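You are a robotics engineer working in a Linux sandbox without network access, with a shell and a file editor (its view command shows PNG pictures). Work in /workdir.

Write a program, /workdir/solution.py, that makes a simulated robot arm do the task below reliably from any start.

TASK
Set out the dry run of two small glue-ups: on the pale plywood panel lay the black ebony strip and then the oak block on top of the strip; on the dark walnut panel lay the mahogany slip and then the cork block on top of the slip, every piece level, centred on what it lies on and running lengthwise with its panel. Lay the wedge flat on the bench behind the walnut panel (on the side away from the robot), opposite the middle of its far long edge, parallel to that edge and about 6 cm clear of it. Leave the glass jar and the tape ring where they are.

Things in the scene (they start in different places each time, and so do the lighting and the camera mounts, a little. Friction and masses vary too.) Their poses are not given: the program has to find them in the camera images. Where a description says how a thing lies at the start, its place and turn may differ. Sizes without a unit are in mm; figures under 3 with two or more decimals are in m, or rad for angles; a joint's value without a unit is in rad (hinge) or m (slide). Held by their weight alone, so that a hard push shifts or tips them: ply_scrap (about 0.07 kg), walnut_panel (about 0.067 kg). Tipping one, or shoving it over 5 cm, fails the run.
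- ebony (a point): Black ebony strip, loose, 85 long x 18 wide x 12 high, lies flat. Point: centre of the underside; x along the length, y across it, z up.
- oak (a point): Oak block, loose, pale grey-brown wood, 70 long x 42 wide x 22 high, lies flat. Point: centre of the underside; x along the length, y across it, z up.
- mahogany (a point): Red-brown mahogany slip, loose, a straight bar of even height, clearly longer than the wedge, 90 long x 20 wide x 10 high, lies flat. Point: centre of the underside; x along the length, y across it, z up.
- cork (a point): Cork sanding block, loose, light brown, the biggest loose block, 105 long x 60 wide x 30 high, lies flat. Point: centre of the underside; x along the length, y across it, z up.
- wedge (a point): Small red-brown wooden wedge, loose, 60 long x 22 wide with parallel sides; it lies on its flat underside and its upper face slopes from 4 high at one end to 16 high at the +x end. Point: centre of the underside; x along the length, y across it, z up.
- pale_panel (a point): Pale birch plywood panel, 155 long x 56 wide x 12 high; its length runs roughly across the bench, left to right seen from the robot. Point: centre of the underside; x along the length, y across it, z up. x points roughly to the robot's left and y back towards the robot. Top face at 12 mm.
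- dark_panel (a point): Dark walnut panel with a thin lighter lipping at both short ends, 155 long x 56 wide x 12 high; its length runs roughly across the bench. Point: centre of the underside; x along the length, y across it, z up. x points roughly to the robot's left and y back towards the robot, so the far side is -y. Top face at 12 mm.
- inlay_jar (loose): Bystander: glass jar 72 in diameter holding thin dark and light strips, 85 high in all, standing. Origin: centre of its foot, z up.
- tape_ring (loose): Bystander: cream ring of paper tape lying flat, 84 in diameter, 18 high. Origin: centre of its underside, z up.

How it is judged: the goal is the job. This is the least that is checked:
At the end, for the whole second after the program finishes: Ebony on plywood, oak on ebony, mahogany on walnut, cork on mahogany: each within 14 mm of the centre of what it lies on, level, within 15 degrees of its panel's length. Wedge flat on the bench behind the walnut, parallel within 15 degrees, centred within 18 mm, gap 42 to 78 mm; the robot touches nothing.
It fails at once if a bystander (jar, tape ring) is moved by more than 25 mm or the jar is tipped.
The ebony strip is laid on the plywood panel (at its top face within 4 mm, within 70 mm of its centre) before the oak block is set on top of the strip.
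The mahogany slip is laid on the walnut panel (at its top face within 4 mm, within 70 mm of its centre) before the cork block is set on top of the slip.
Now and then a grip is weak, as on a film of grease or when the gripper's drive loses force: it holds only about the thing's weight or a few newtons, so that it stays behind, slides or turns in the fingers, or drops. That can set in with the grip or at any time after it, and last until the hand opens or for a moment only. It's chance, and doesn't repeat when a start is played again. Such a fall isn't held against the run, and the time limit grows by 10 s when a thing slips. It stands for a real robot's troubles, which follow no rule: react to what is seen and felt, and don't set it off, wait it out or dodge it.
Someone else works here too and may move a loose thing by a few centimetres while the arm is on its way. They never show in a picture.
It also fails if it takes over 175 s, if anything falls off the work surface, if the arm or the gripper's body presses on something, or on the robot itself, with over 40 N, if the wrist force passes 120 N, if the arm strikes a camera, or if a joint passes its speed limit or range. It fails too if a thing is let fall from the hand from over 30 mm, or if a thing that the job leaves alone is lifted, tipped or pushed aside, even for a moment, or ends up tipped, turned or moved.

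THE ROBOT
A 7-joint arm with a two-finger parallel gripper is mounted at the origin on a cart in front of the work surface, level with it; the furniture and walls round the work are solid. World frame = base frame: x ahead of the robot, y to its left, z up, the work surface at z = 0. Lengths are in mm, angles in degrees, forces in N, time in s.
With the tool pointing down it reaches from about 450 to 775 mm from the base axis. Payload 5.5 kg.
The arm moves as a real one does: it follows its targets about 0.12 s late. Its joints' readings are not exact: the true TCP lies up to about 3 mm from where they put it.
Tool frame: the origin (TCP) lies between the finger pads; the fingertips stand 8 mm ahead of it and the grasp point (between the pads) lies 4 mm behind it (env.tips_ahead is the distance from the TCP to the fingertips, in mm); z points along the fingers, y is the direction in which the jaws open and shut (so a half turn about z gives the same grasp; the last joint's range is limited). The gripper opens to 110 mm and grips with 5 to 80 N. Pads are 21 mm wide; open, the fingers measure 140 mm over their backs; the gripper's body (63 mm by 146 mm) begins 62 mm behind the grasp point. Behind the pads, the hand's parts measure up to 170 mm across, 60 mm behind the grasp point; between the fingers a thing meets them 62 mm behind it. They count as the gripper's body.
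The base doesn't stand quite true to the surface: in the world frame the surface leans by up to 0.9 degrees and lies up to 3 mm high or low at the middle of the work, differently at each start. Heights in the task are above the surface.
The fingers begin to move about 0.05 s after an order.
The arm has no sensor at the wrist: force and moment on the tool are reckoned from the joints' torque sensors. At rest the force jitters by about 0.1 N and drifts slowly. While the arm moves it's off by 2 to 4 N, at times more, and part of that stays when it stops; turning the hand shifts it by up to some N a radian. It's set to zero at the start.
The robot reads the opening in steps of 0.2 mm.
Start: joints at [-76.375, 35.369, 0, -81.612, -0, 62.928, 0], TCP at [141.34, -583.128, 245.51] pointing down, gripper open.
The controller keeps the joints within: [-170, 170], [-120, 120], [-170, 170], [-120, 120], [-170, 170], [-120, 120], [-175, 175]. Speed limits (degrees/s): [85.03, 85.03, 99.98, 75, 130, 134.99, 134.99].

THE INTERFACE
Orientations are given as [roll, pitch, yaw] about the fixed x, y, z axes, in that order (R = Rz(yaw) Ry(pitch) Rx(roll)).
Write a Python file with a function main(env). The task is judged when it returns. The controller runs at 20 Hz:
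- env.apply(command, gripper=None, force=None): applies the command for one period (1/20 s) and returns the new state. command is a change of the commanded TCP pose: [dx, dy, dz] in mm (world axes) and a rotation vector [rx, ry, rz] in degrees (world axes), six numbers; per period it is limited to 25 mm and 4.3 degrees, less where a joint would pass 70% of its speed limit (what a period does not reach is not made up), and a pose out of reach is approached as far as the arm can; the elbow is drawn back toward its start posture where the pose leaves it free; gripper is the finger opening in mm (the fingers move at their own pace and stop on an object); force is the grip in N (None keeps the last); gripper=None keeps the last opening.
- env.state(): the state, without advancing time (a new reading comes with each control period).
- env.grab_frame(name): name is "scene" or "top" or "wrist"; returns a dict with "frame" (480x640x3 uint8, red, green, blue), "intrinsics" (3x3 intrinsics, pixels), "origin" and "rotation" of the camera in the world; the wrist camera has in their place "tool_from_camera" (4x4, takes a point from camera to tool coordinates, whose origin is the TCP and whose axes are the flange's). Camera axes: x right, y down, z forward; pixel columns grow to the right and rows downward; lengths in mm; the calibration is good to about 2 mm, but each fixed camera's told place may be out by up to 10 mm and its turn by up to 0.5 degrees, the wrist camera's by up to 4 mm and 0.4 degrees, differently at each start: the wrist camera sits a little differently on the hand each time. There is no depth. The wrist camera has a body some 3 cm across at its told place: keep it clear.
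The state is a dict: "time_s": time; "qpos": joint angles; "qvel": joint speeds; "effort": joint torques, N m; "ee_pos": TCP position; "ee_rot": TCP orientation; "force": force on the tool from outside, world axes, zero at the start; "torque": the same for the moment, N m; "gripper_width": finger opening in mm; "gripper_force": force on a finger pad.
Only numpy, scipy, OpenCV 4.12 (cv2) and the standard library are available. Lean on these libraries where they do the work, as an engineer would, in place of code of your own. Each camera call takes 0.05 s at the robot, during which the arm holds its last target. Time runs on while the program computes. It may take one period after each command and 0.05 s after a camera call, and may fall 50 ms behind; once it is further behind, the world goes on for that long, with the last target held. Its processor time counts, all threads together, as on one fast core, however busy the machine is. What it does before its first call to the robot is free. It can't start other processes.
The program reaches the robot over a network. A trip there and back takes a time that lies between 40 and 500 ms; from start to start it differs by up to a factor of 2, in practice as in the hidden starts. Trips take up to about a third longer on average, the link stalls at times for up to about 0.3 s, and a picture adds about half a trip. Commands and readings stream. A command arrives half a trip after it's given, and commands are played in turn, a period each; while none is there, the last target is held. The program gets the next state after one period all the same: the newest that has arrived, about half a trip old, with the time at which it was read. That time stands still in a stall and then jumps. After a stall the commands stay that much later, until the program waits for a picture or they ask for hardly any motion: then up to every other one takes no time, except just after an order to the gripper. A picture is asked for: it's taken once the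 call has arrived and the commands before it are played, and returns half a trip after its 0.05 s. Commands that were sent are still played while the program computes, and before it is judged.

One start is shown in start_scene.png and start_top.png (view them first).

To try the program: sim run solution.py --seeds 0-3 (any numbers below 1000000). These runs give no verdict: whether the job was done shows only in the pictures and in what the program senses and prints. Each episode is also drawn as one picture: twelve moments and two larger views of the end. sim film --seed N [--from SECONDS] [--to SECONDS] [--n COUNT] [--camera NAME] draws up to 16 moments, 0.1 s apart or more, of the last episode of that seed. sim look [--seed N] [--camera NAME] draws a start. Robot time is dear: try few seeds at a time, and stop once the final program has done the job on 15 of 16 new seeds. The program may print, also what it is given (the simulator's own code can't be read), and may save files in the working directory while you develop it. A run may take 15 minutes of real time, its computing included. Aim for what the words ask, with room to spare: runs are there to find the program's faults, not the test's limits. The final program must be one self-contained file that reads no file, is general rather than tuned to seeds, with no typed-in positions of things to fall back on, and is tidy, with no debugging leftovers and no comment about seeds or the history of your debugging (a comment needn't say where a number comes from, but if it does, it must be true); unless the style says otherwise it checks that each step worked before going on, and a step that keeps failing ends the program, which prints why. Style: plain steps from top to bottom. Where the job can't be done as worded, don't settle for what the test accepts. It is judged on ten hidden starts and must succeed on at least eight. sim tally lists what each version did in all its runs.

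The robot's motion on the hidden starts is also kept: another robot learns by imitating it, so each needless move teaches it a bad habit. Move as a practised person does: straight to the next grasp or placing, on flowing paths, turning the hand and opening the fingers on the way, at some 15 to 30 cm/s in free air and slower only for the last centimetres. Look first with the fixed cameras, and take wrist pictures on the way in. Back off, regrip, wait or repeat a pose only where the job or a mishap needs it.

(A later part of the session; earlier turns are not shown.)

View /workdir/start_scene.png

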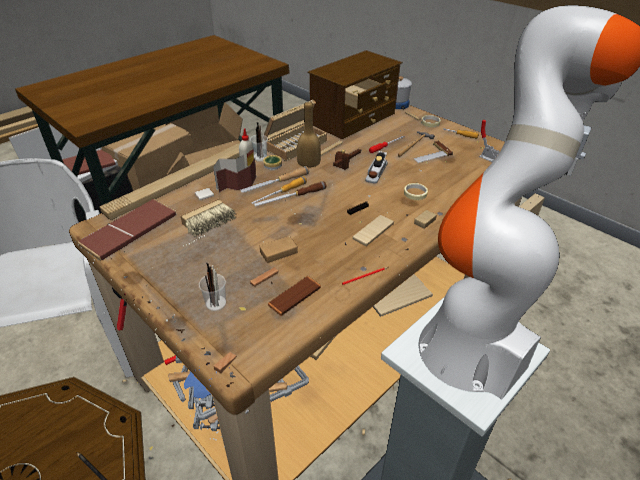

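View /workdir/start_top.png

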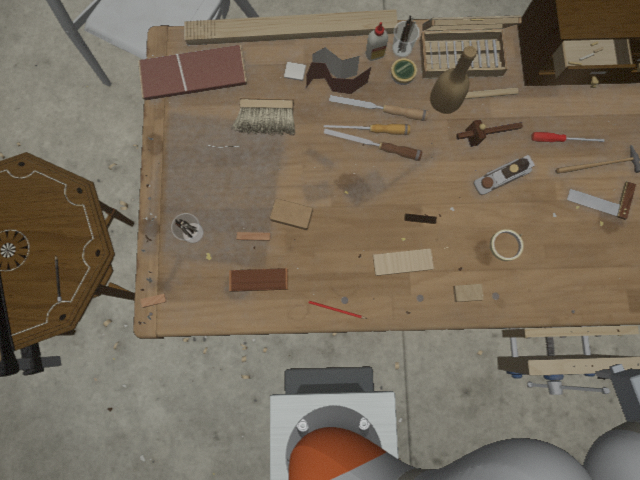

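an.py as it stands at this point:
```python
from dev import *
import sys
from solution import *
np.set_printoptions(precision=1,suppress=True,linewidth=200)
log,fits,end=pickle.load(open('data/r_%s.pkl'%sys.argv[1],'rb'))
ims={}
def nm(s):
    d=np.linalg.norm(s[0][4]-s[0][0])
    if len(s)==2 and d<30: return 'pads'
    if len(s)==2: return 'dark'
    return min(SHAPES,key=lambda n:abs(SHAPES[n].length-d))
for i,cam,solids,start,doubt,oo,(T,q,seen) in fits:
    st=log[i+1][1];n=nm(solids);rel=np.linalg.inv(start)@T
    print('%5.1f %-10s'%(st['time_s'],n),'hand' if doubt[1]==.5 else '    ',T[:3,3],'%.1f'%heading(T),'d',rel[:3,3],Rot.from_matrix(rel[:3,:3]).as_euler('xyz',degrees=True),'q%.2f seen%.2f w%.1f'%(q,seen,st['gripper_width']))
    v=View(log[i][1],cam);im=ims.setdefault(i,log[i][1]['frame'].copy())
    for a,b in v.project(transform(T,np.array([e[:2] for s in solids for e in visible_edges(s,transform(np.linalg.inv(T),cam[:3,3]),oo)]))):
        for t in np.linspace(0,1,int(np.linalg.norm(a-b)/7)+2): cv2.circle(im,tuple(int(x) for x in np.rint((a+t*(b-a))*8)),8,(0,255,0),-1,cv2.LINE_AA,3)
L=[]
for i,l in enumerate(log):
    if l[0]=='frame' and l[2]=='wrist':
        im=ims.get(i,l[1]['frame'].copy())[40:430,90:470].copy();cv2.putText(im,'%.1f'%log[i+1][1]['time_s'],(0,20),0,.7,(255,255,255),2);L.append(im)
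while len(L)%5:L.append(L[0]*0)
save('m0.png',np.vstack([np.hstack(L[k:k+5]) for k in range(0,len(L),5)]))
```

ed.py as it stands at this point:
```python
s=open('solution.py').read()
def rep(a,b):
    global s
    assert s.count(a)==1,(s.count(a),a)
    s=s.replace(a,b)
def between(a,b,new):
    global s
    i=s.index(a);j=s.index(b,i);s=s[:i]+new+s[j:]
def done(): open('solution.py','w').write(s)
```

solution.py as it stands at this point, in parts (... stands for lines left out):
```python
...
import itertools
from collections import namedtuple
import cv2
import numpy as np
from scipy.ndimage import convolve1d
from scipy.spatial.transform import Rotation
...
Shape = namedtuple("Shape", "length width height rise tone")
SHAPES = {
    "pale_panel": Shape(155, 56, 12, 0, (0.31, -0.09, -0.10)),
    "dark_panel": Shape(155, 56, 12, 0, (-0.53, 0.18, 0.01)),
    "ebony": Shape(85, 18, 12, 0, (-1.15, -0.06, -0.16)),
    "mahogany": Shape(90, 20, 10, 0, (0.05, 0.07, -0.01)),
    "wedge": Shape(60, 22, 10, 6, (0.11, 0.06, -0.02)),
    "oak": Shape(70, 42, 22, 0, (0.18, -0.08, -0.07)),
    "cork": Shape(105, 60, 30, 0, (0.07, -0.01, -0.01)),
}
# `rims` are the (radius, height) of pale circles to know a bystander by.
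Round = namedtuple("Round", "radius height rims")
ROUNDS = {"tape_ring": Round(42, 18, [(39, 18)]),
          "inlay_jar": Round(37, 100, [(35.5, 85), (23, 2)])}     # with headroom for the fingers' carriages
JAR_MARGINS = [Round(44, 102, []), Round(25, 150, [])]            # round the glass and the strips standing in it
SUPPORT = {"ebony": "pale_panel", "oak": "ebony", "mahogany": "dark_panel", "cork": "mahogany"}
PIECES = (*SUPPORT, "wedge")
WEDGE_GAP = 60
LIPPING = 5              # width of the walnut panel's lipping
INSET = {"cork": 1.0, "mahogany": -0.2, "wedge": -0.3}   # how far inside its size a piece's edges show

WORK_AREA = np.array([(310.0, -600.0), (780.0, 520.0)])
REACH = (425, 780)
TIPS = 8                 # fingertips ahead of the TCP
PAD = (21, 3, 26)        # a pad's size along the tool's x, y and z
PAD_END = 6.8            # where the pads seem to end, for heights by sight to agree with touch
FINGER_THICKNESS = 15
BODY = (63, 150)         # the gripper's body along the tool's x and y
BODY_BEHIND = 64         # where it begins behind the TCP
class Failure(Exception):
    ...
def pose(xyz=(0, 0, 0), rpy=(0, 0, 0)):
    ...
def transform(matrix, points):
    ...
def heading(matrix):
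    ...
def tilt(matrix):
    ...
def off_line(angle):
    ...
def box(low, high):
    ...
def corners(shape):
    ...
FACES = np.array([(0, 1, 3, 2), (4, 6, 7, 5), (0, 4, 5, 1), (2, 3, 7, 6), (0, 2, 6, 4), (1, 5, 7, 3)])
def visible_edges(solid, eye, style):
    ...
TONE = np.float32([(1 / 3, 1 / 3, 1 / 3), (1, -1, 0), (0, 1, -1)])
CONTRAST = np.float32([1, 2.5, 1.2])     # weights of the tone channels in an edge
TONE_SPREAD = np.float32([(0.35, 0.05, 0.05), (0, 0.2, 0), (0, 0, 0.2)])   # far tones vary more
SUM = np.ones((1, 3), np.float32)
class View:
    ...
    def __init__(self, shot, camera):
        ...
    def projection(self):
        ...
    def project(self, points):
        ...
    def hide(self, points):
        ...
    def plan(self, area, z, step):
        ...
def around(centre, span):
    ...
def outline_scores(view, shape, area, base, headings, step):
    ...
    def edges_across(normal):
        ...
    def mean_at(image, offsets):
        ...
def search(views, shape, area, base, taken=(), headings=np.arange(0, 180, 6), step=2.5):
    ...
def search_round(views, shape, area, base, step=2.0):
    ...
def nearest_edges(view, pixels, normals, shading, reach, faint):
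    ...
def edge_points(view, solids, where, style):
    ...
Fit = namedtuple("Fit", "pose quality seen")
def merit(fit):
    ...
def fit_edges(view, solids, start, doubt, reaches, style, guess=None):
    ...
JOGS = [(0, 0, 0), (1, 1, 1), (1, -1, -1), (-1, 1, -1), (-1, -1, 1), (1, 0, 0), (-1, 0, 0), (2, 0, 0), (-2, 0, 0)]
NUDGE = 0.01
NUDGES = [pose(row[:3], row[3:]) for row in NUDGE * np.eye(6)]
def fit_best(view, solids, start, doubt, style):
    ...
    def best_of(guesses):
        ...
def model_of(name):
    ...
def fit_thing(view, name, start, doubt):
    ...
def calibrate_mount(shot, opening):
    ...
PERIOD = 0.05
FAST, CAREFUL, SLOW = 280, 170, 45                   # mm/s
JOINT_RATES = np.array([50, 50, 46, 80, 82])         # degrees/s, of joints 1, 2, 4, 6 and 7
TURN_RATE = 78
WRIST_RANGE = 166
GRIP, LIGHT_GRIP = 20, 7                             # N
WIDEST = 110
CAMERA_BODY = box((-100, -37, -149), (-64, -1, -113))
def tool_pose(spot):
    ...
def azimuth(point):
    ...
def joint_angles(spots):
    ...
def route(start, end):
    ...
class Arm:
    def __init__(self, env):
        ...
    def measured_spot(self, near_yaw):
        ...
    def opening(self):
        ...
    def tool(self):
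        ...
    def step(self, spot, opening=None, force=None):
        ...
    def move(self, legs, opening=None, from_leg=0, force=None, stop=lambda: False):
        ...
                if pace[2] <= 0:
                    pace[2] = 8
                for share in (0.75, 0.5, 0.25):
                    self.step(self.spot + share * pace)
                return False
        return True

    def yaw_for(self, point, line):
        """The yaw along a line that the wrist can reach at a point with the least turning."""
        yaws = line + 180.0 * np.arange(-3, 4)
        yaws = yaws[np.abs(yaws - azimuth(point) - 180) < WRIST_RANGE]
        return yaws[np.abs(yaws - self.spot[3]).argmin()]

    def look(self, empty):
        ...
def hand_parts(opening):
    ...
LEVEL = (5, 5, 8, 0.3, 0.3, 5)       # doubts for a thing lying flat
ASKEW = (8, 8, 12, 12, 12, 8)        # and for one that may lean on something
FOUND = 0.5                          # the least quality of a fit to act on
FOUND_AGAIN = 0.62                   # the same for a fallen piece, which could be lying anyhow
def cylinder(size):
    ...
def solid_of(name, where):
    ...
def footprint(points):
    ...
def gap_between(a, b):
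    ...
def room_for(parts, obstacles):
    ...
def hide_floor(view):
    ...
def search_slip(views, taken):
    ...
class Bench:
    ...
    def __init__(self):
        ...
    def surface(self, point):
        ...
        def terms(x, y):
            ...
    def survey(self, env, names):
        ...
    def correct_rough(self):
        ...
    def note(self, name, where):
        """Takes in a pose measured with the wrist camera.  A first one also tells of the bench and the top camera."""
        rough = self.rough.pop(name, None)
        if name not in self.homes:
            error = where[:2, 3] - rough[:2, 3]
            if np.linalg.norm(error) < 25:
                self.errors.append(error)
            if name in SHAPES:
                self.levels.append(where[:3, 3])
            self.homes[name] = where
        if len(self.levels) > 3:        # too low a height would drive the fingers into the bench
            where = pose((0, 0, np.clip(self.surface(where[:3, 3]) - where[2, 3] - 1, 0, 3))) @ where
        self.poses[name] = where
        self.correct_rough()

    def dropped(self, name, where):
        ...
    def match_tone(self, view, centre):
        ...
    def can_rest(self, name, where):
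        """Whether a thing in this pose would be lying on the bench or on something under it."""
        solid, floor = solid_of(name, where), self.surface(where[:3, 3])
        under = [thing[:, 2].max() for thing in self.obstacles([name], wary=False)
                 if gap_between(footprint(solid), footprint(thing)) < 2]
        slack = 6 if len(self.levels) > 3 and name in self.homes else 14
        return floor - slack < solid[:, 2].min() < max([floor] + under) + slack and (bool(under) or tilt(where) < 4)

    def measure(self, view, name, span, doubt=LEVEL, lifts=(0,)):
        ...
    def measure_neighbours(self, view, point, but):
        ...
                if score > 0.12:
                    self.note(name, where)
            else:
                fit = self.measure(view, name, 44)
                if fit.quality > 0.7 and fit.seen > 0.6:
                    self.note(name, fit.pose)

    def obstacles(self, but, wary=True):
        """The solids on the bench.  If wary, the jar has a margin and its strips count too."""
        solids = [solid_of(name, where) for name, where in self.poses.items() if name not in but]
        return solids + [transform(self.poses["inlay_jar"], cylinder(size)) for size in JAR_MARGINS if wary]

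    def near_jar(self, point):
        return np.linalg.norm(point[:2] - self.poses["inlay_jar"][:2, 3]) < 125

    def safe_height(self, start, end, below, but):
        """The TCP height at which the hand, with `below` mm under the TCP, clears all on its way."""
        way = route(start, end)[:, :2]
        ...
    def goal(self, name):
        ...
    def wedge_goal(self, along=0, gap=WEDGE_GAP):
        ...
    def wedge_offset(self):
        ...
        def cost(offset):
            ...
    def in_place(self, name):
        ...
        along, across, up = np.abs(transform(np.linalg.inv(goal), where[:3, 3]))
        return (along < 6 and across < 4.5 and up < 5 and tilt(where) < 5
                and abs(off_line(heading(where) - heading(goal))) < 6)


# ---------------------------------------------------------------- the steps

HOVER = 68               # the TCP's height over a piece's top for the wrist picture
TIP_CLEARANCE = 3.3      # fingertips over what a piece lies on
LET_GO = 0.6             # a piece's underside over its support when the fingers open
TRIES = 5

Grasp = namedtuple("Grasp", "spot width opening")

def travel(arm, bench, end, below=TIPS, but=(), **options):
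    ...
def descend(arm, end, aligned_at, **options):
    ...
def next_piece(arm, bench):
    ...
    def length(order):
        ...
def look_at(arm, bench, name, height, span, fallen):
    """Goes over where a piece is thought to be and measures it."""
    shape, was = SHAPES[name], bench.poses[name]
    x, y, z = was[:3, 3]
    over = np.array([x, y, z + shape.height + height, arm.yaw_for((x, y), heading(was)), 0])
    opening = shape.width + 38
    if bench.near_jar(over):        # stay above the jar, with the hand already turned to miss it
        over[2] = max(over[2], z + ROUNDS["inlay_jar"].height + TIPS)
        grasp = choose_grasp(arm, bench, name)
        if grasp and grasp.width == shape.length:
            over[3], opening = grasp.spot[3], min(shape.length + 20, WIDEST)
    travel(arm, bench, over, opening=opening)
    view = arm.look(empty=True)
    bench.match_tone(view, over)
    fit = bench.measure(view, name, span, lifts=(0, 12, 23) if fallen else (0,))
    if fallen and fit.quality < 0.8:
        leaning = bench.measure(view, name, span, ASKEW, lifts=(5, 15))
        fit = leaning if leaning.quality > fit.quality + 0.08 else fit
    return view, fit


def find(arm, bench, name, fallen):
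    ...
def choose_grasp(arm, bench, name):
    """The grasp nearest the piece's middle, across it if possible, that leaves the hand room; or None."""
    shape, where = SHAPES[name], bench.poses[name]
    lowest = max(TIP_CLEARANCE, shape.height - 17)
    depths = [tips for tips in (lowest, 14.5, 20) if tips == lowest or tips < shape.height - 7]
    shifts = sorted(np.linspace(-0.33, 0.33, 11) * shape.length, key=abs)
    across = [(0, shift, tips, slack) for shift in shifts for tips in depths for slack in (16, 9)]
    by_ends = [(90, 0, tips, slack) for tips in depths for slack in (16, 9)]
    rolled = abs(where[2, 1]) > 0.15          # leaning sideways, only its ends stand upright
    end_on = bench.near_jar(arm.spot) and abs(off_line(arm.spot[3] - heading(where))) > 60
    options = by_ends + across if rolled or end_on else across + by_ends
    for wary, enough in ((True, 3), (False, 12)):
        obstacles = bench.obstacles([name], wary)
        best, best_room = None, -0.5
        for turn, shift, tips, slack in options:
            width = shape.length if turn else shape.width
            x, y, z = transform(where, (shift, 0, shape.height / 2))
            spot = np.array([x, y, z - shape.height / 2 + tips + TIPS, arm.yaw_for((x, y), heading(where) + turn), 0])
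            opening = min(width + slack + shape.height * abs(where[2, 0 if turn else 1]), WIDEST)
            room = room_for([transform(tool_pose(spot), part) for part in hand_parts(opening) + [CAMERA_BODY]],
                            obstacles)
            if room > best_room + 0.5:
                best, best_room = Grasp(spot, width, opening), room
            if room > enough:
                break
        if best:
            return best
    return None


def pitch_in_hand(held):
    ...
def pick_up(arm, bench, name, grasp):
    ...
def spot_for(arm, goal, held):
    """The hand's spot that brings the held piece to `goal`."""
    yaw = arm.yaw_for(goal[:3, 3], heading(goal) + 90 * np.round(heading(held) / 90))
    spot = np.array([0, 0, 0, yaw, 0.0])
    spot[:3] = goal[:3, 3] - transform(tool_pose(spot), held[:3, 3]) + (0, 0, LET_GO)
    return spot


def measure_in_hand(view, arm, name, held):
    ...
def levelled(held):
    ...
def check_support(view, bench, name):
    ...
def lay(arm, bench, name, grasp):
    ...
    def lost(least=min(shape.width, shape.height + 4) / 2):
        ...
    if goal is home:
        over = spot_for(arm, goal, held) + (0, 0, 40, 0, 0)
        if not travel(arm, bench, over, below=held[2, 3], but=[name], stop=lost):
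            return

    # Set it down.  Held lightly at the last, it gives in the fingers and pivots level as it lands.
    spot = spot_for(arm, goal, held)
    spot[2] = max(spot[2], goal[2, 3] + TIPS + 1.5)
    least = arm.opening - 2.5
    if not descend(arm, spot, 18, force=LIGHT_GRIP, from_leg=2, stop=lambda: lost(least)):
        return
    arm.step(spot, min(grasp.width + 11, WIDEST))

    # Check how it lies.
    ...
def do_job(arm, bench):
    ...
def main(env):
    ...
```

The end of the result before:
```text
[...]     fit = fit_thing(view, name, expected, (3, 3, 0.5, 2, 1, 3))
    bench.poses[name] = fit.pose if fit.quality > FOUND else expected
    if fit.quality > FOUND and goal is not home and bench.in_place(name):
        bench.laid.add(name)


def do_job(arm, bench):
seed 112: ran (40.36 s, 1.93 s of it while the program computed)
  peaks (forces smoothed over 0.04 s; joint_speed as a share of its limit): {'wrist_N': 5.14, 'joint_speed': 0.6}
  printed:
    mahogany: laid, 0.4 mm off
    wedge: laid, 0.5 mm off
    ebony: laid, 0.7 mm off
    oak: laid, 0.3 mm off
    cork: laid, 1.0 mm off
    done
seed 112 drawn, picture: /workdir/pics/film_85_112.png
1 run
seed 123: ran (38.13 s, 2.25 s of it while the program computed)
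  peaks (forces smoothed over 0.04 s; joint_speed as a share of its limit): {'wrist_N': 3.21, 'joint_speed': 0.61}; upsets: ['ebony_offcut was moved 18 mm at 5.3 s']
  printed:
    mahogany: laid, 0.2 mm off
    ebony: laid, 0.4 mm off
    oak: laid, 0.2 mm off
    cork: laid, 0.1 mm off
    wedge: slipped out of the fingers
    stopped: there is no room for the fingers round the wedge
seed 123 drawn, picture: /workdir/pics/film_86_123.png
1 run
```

```bash
cd /workdir; sim film --seed 123 --from 29.5 --to 36 --n 16 --camera wrist; sim tally | tail -2
```

```bash
cd /workdir; cp $(ls -t pics/part_* | head -1) m0.png; python3 an.py 279290 | tail -8; cp m0.png m1.png;  cp $(ls -t pics/part_* | head -1) m0.png
```

View /workdir/m0.png

```text
picture: /workdir/pics/part_3_123.png
version 12, dbg.py: 3 runs, on seeds 112,121,123; peak wrist force 5 N, highest fall 1 mm, largest shift of a thing to be left alone 0 mm
version 13, solution.py as it stands: 2 runs, on seeds 112,123; peak wrist force 5 N, highest fall 60 mm, largest shift of a thing to be left alone 0 mm
```

```text
 26.9 cork       hand [438.  209.2  78.2] 84.0 d [-0.3 -0.1  0.6] [0.  0.1 0.1] q0.82 seen0.63 w59.8
 26.9 mahogany        [435.7 184.8  17.1] 84.1 d [-0.3 -0.1 -0. ] [ 0.  0. -0.] q0.78 seen0.45 w59.8
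 28.1 cork            [435.7 184.9  27. ] 83.9 d [ 0.1 -0.  -0.1] [ 0.5 -0.1 -0. ] q0.81 seen0.68 w70.9
 30.4 wedge           [436.6 334.3   6. ] 105.0 d [-0.4 -0.6 -0.5] [-0.  0.  5.] q0.81 seen1.00 w60.0
 30.4 wedge           [437.3 333.1   0.5] -76.2 d [ 1.7  1.1 -6.1] [0.  0.  3.8] q0.56 seen1.00 w60.0
 35.8 wedge      hand [532.3 174.9  62.1] 174.4 d [1.6 0.  0. ] [-0.  -0.  -0.4] q0.91 seen0.45 w59.3
 35.8 wedge      hand [532.3 174.9  62.1] 174.4 d [ 1.7  0.  -0. ] [-0.  -0.7 -0.4] q0.93 seen0.45 w59.3
 37.0 wedge           [534.5 174.8   5. ] 84.4 d [ 0.2 -0.5 -0.1] [-0.5 -0.1  0.1] q0.92 seen0.84 w70.9
```

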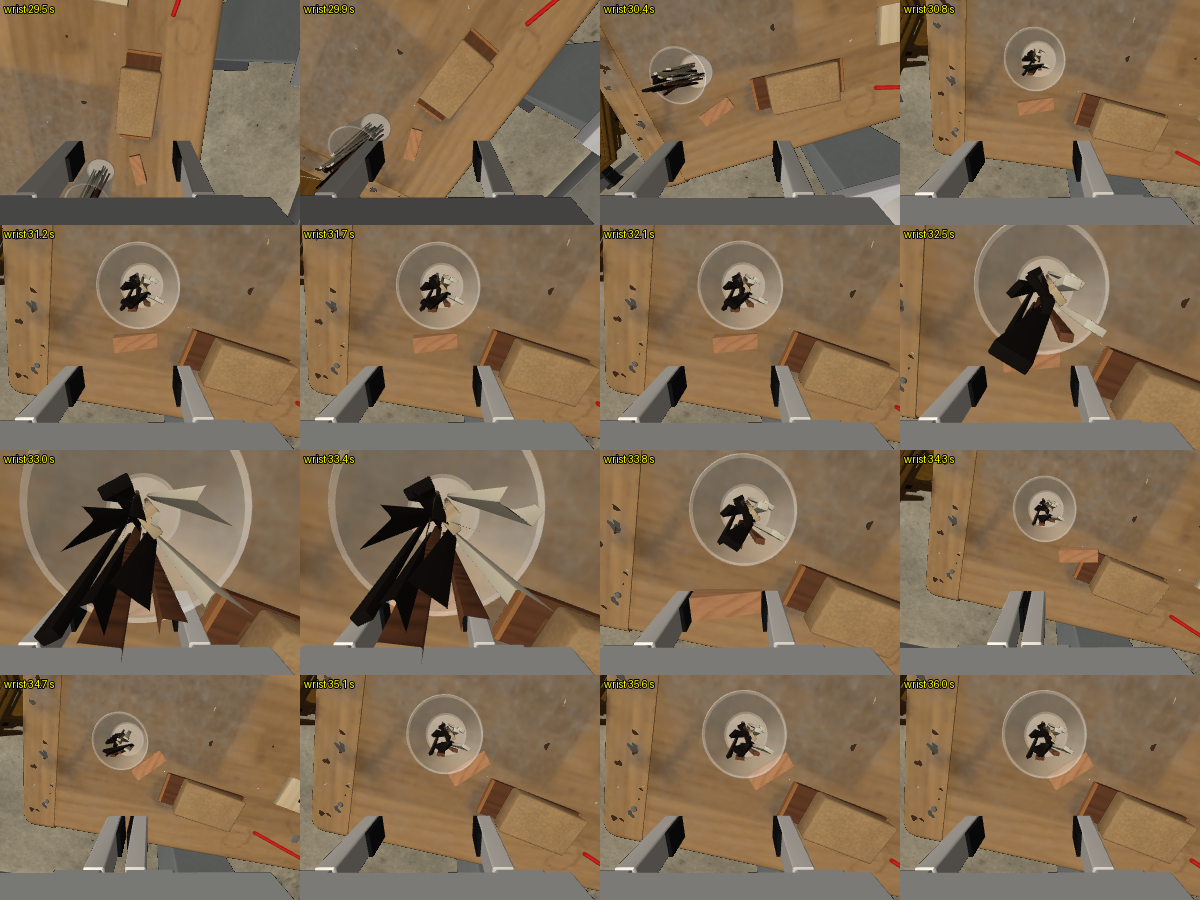

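```bash
cd /workdir; python3 - <<'E'
from ed import *
between("        if len(self.levels) > 3:        #","        self.poses[name] = where\n        self.correct_rough()",'''        sunk = self.surface(where[:3, 3]) - where[2, 3]
        if len(self.levels) > 3 and sunk > -3:        # by now the plane is surer than one measurement
            where = pose((0, 0, min(sunk, 3.5))) @ where
''')
between("    def yaw_for","    def look",'''    def yaws_for(self, point, line):
        """The yaws along a line that the wrist can reach at a point, the one with the least turning first."""
        yaws = line + 180.0 * np.arange(-3, 4)
        yaws = yaws[np.abs(yaws - azimuth(point) - 180) < WRIST_RANGE]
        return sorted(yaws, key=lambda yaw: abs(yaw - self.spot[3]))

''')
rep("arm.yaw_for((x, y), heading(was))","arm.yaws_for((x, y), heading(was))[0]")
rep("arm.yaw_for(goal[:3, 3], heading(goal) + 90 * np.round(heading(held) / 90))","arm.yaws_for(goal[:3, 3], heading(goal) + 90 * np.round(heading(held) / 90))[0]")
between("    across = [(0, shift","    rolled = abs",'''    end_depths = [THIN_END_CLEARANCE] if shape.rise else depths
    across = [(0, 0, shift, tips, slack) for shift in shifts for tips in depths for slack in (16, 9)]
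    by_ends = [(90, side, 0, tips, slack) for side in (0, -1) for tips in end_depths for slack in (16, 9)]
''')
rep("for turn, shift, tips, slack in options:","for turn, side, shift, tips, slack in options:")
rep("            spot = np.array([x, y, z - shape.height / 2 + tips + TIPS, arm.yaw_for((x, y), heading(where) + turn), 0])",
"            yaw = arm.yaws_for((x, y), heading(where) + turn)[side]\n            spot = np.array([x, y, z - shape.height / 2 + tips + TIPS, yaw, 0])")
rep("LET_GO =","THIN_END_CLEARANCE = 1.7  # the same when the wedge has to be taken by its ends\nLET_GO =")
rep("spot[2] = max(spot[2], goal[2, 3] + TIPS + 1.5)","spot[2] = max(spot[2], goal[2, 3] + TIPS + THIN_END_CLEARANCE)")
import ed,re
i=ed.s.index("HOVER = 68");j=ed.s.index("TRIES = 5")
ed.s=ed.s[:i]+"".join("%-28s# %s\n"%(l.split('#')[0].strip(),l.split('#')[1].strip()) for l in ed.s[i:j].splitlines())+ed.s[j:]
done()
E
for s in 123 18; do sim run solution.py --seeds $s; done; sim tally | tail -1; sim film --seed 123 --from 28.5 --to 40 --n 12 --camera wrist; cp $(ls -t pics/part_* | head -1) m0.png
```

View /workdir/m0.png

```text
seed 123: ran (39.27 s, 1.92 s of it while the program computed)
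  peaks (forces smoothed over 0.04 s; joint_speed as a share of its limit): {'wrist_N': 3.71, 'joint_speed': 0.61}; upsets: ['ebony_offcut was moved 18 mm at 5.5 s']
  printed:
    mahogany: laid, 0.2 mm off
    ebony: laid, 0.3 mm off
    oak: laid, 0.3 mm off
    cork: laid, 0.2 mm off
    wedge: laid, 0.3 mm off
    done
seed 123 drawn, picture: /workdir/pics/film_87_123.png
1 run
seed 18: ran (39.99 s, 1.66 s of it while the program computed)
  peaks (forces smoothed over 0.04 s; joint_speed as a share of its limit): {'wrist_N': 4.76, 'joint_speed': 0.61}; upsets: ['ebony_offcut was moved 35 mm at 2.8 s']
  printed:
    ebony: laid, 0.6 mm off
    mahogany: laid, 0.6 mm off
    cork: laid, 0.3 mm off
    wedge: laid, 0.1 mm off
    oak: laid, 0.2 mm off
    done
seed 18 drawn, picture: /workdir/pics/film_88_18.png
1 run
version 14, solution.py as it stands: 2 runs, on seeds 18,123; peak wrist force 5 N, highest fall 0 mm, largest shift of a thing to be left alone 0 mm
picture: /workdir/pics/part_4_123.png
```

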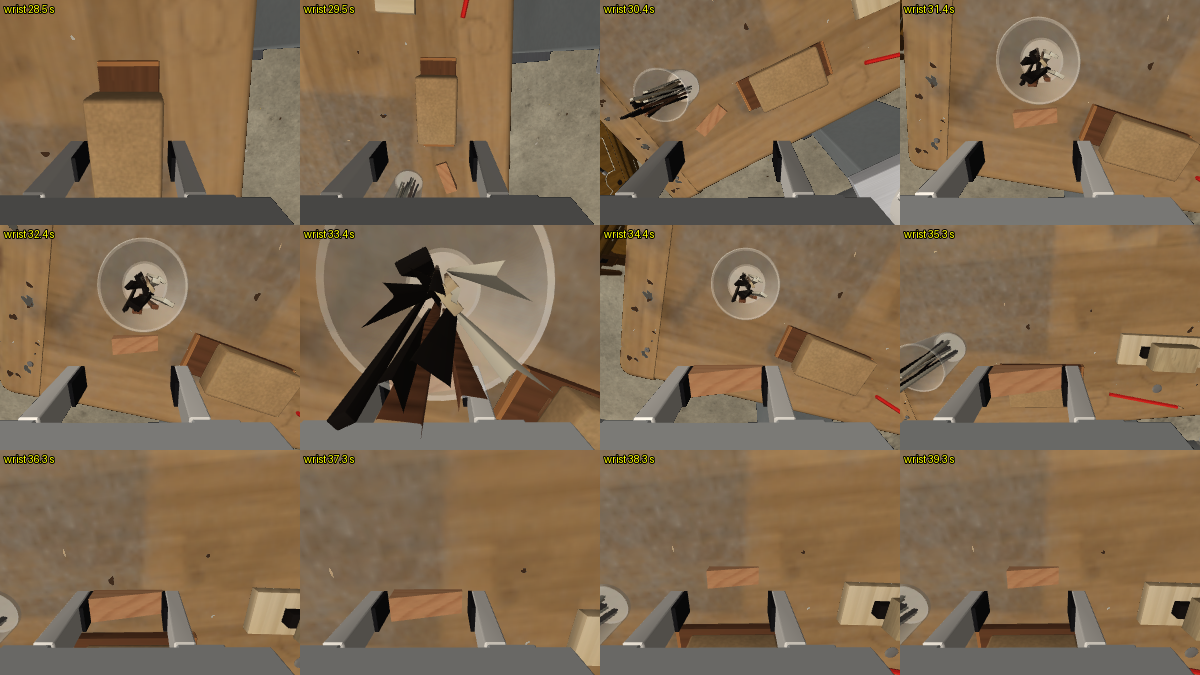

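```bash
cd /workdir; python3 - <<'E'
from ed import *
between("JAR_MARGINS =","SUPPORT =",'''JAR_MARGIN = Round(44, 102, [])      # room round the glass, which only the fixed cameras place
JAR_STRIPS = Round(25, 150, [])      # room round the strips, which stand out of it
''')
between("    def obstacles(","    def near_jar",'''    def obstacles(self, but, round_jar=(JAR_MARGIN, JAR_STRIPS)):
        """The solids on the bench, with some more to keep out of round the jar."""
        solids = [solid_of(name, where) for name, where in self.poses.items() if name not in but]
        return solids + [transform(self.poses["inlay_jar"], cylinder(size)) for size in round_jar]

''')
rep("self.obstacles([name], wary=False)","self.obstacles([name], round_jar=())")
rep('''    for wary, enough in ((True, 3), (False, 12)):
        obstacles = bench.obstacles([name], wary)''','''    for round_jar, enough in (([JAR_MARGIN, JAR_STRIPS], 3), ([JAR_STRIPS], 12), ([], 12)):
        obstacles = bench.obstacles([name], round_jar)''')
done()
E
sim run solution.py --seeds 123; sim film --seed 123 --from 29 --to 41 --n 8 --camera wrist; cp $(ls -t pics/part_* | head -1) m0.png
```

View /workdir/m0.png

```text
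seed 123: ran (41.53 s, 1.8 s of it while the program computed)
  peaks (forces smoothed over 0.04 s; joint_speed as a share of its limit): {'wrist_N': 3.71, 'joint_speed': 0.61}; upsets: ['ebony_offcut was moved 18 mm at 5.3 s']
  printed:
    mahogany: laid, 0.2 mm off
    ebony: laid, 0.3 mm off
    oak: laid, 0.2 mm off
    cork: laid, 0.1 mm off
    wedge: laid, 0.6 mm off
    done
seed 123 drawn, picture: /workdir/pics/film_89_123.png
1 run
picture: /workdir/pics/part_5_123.png
```

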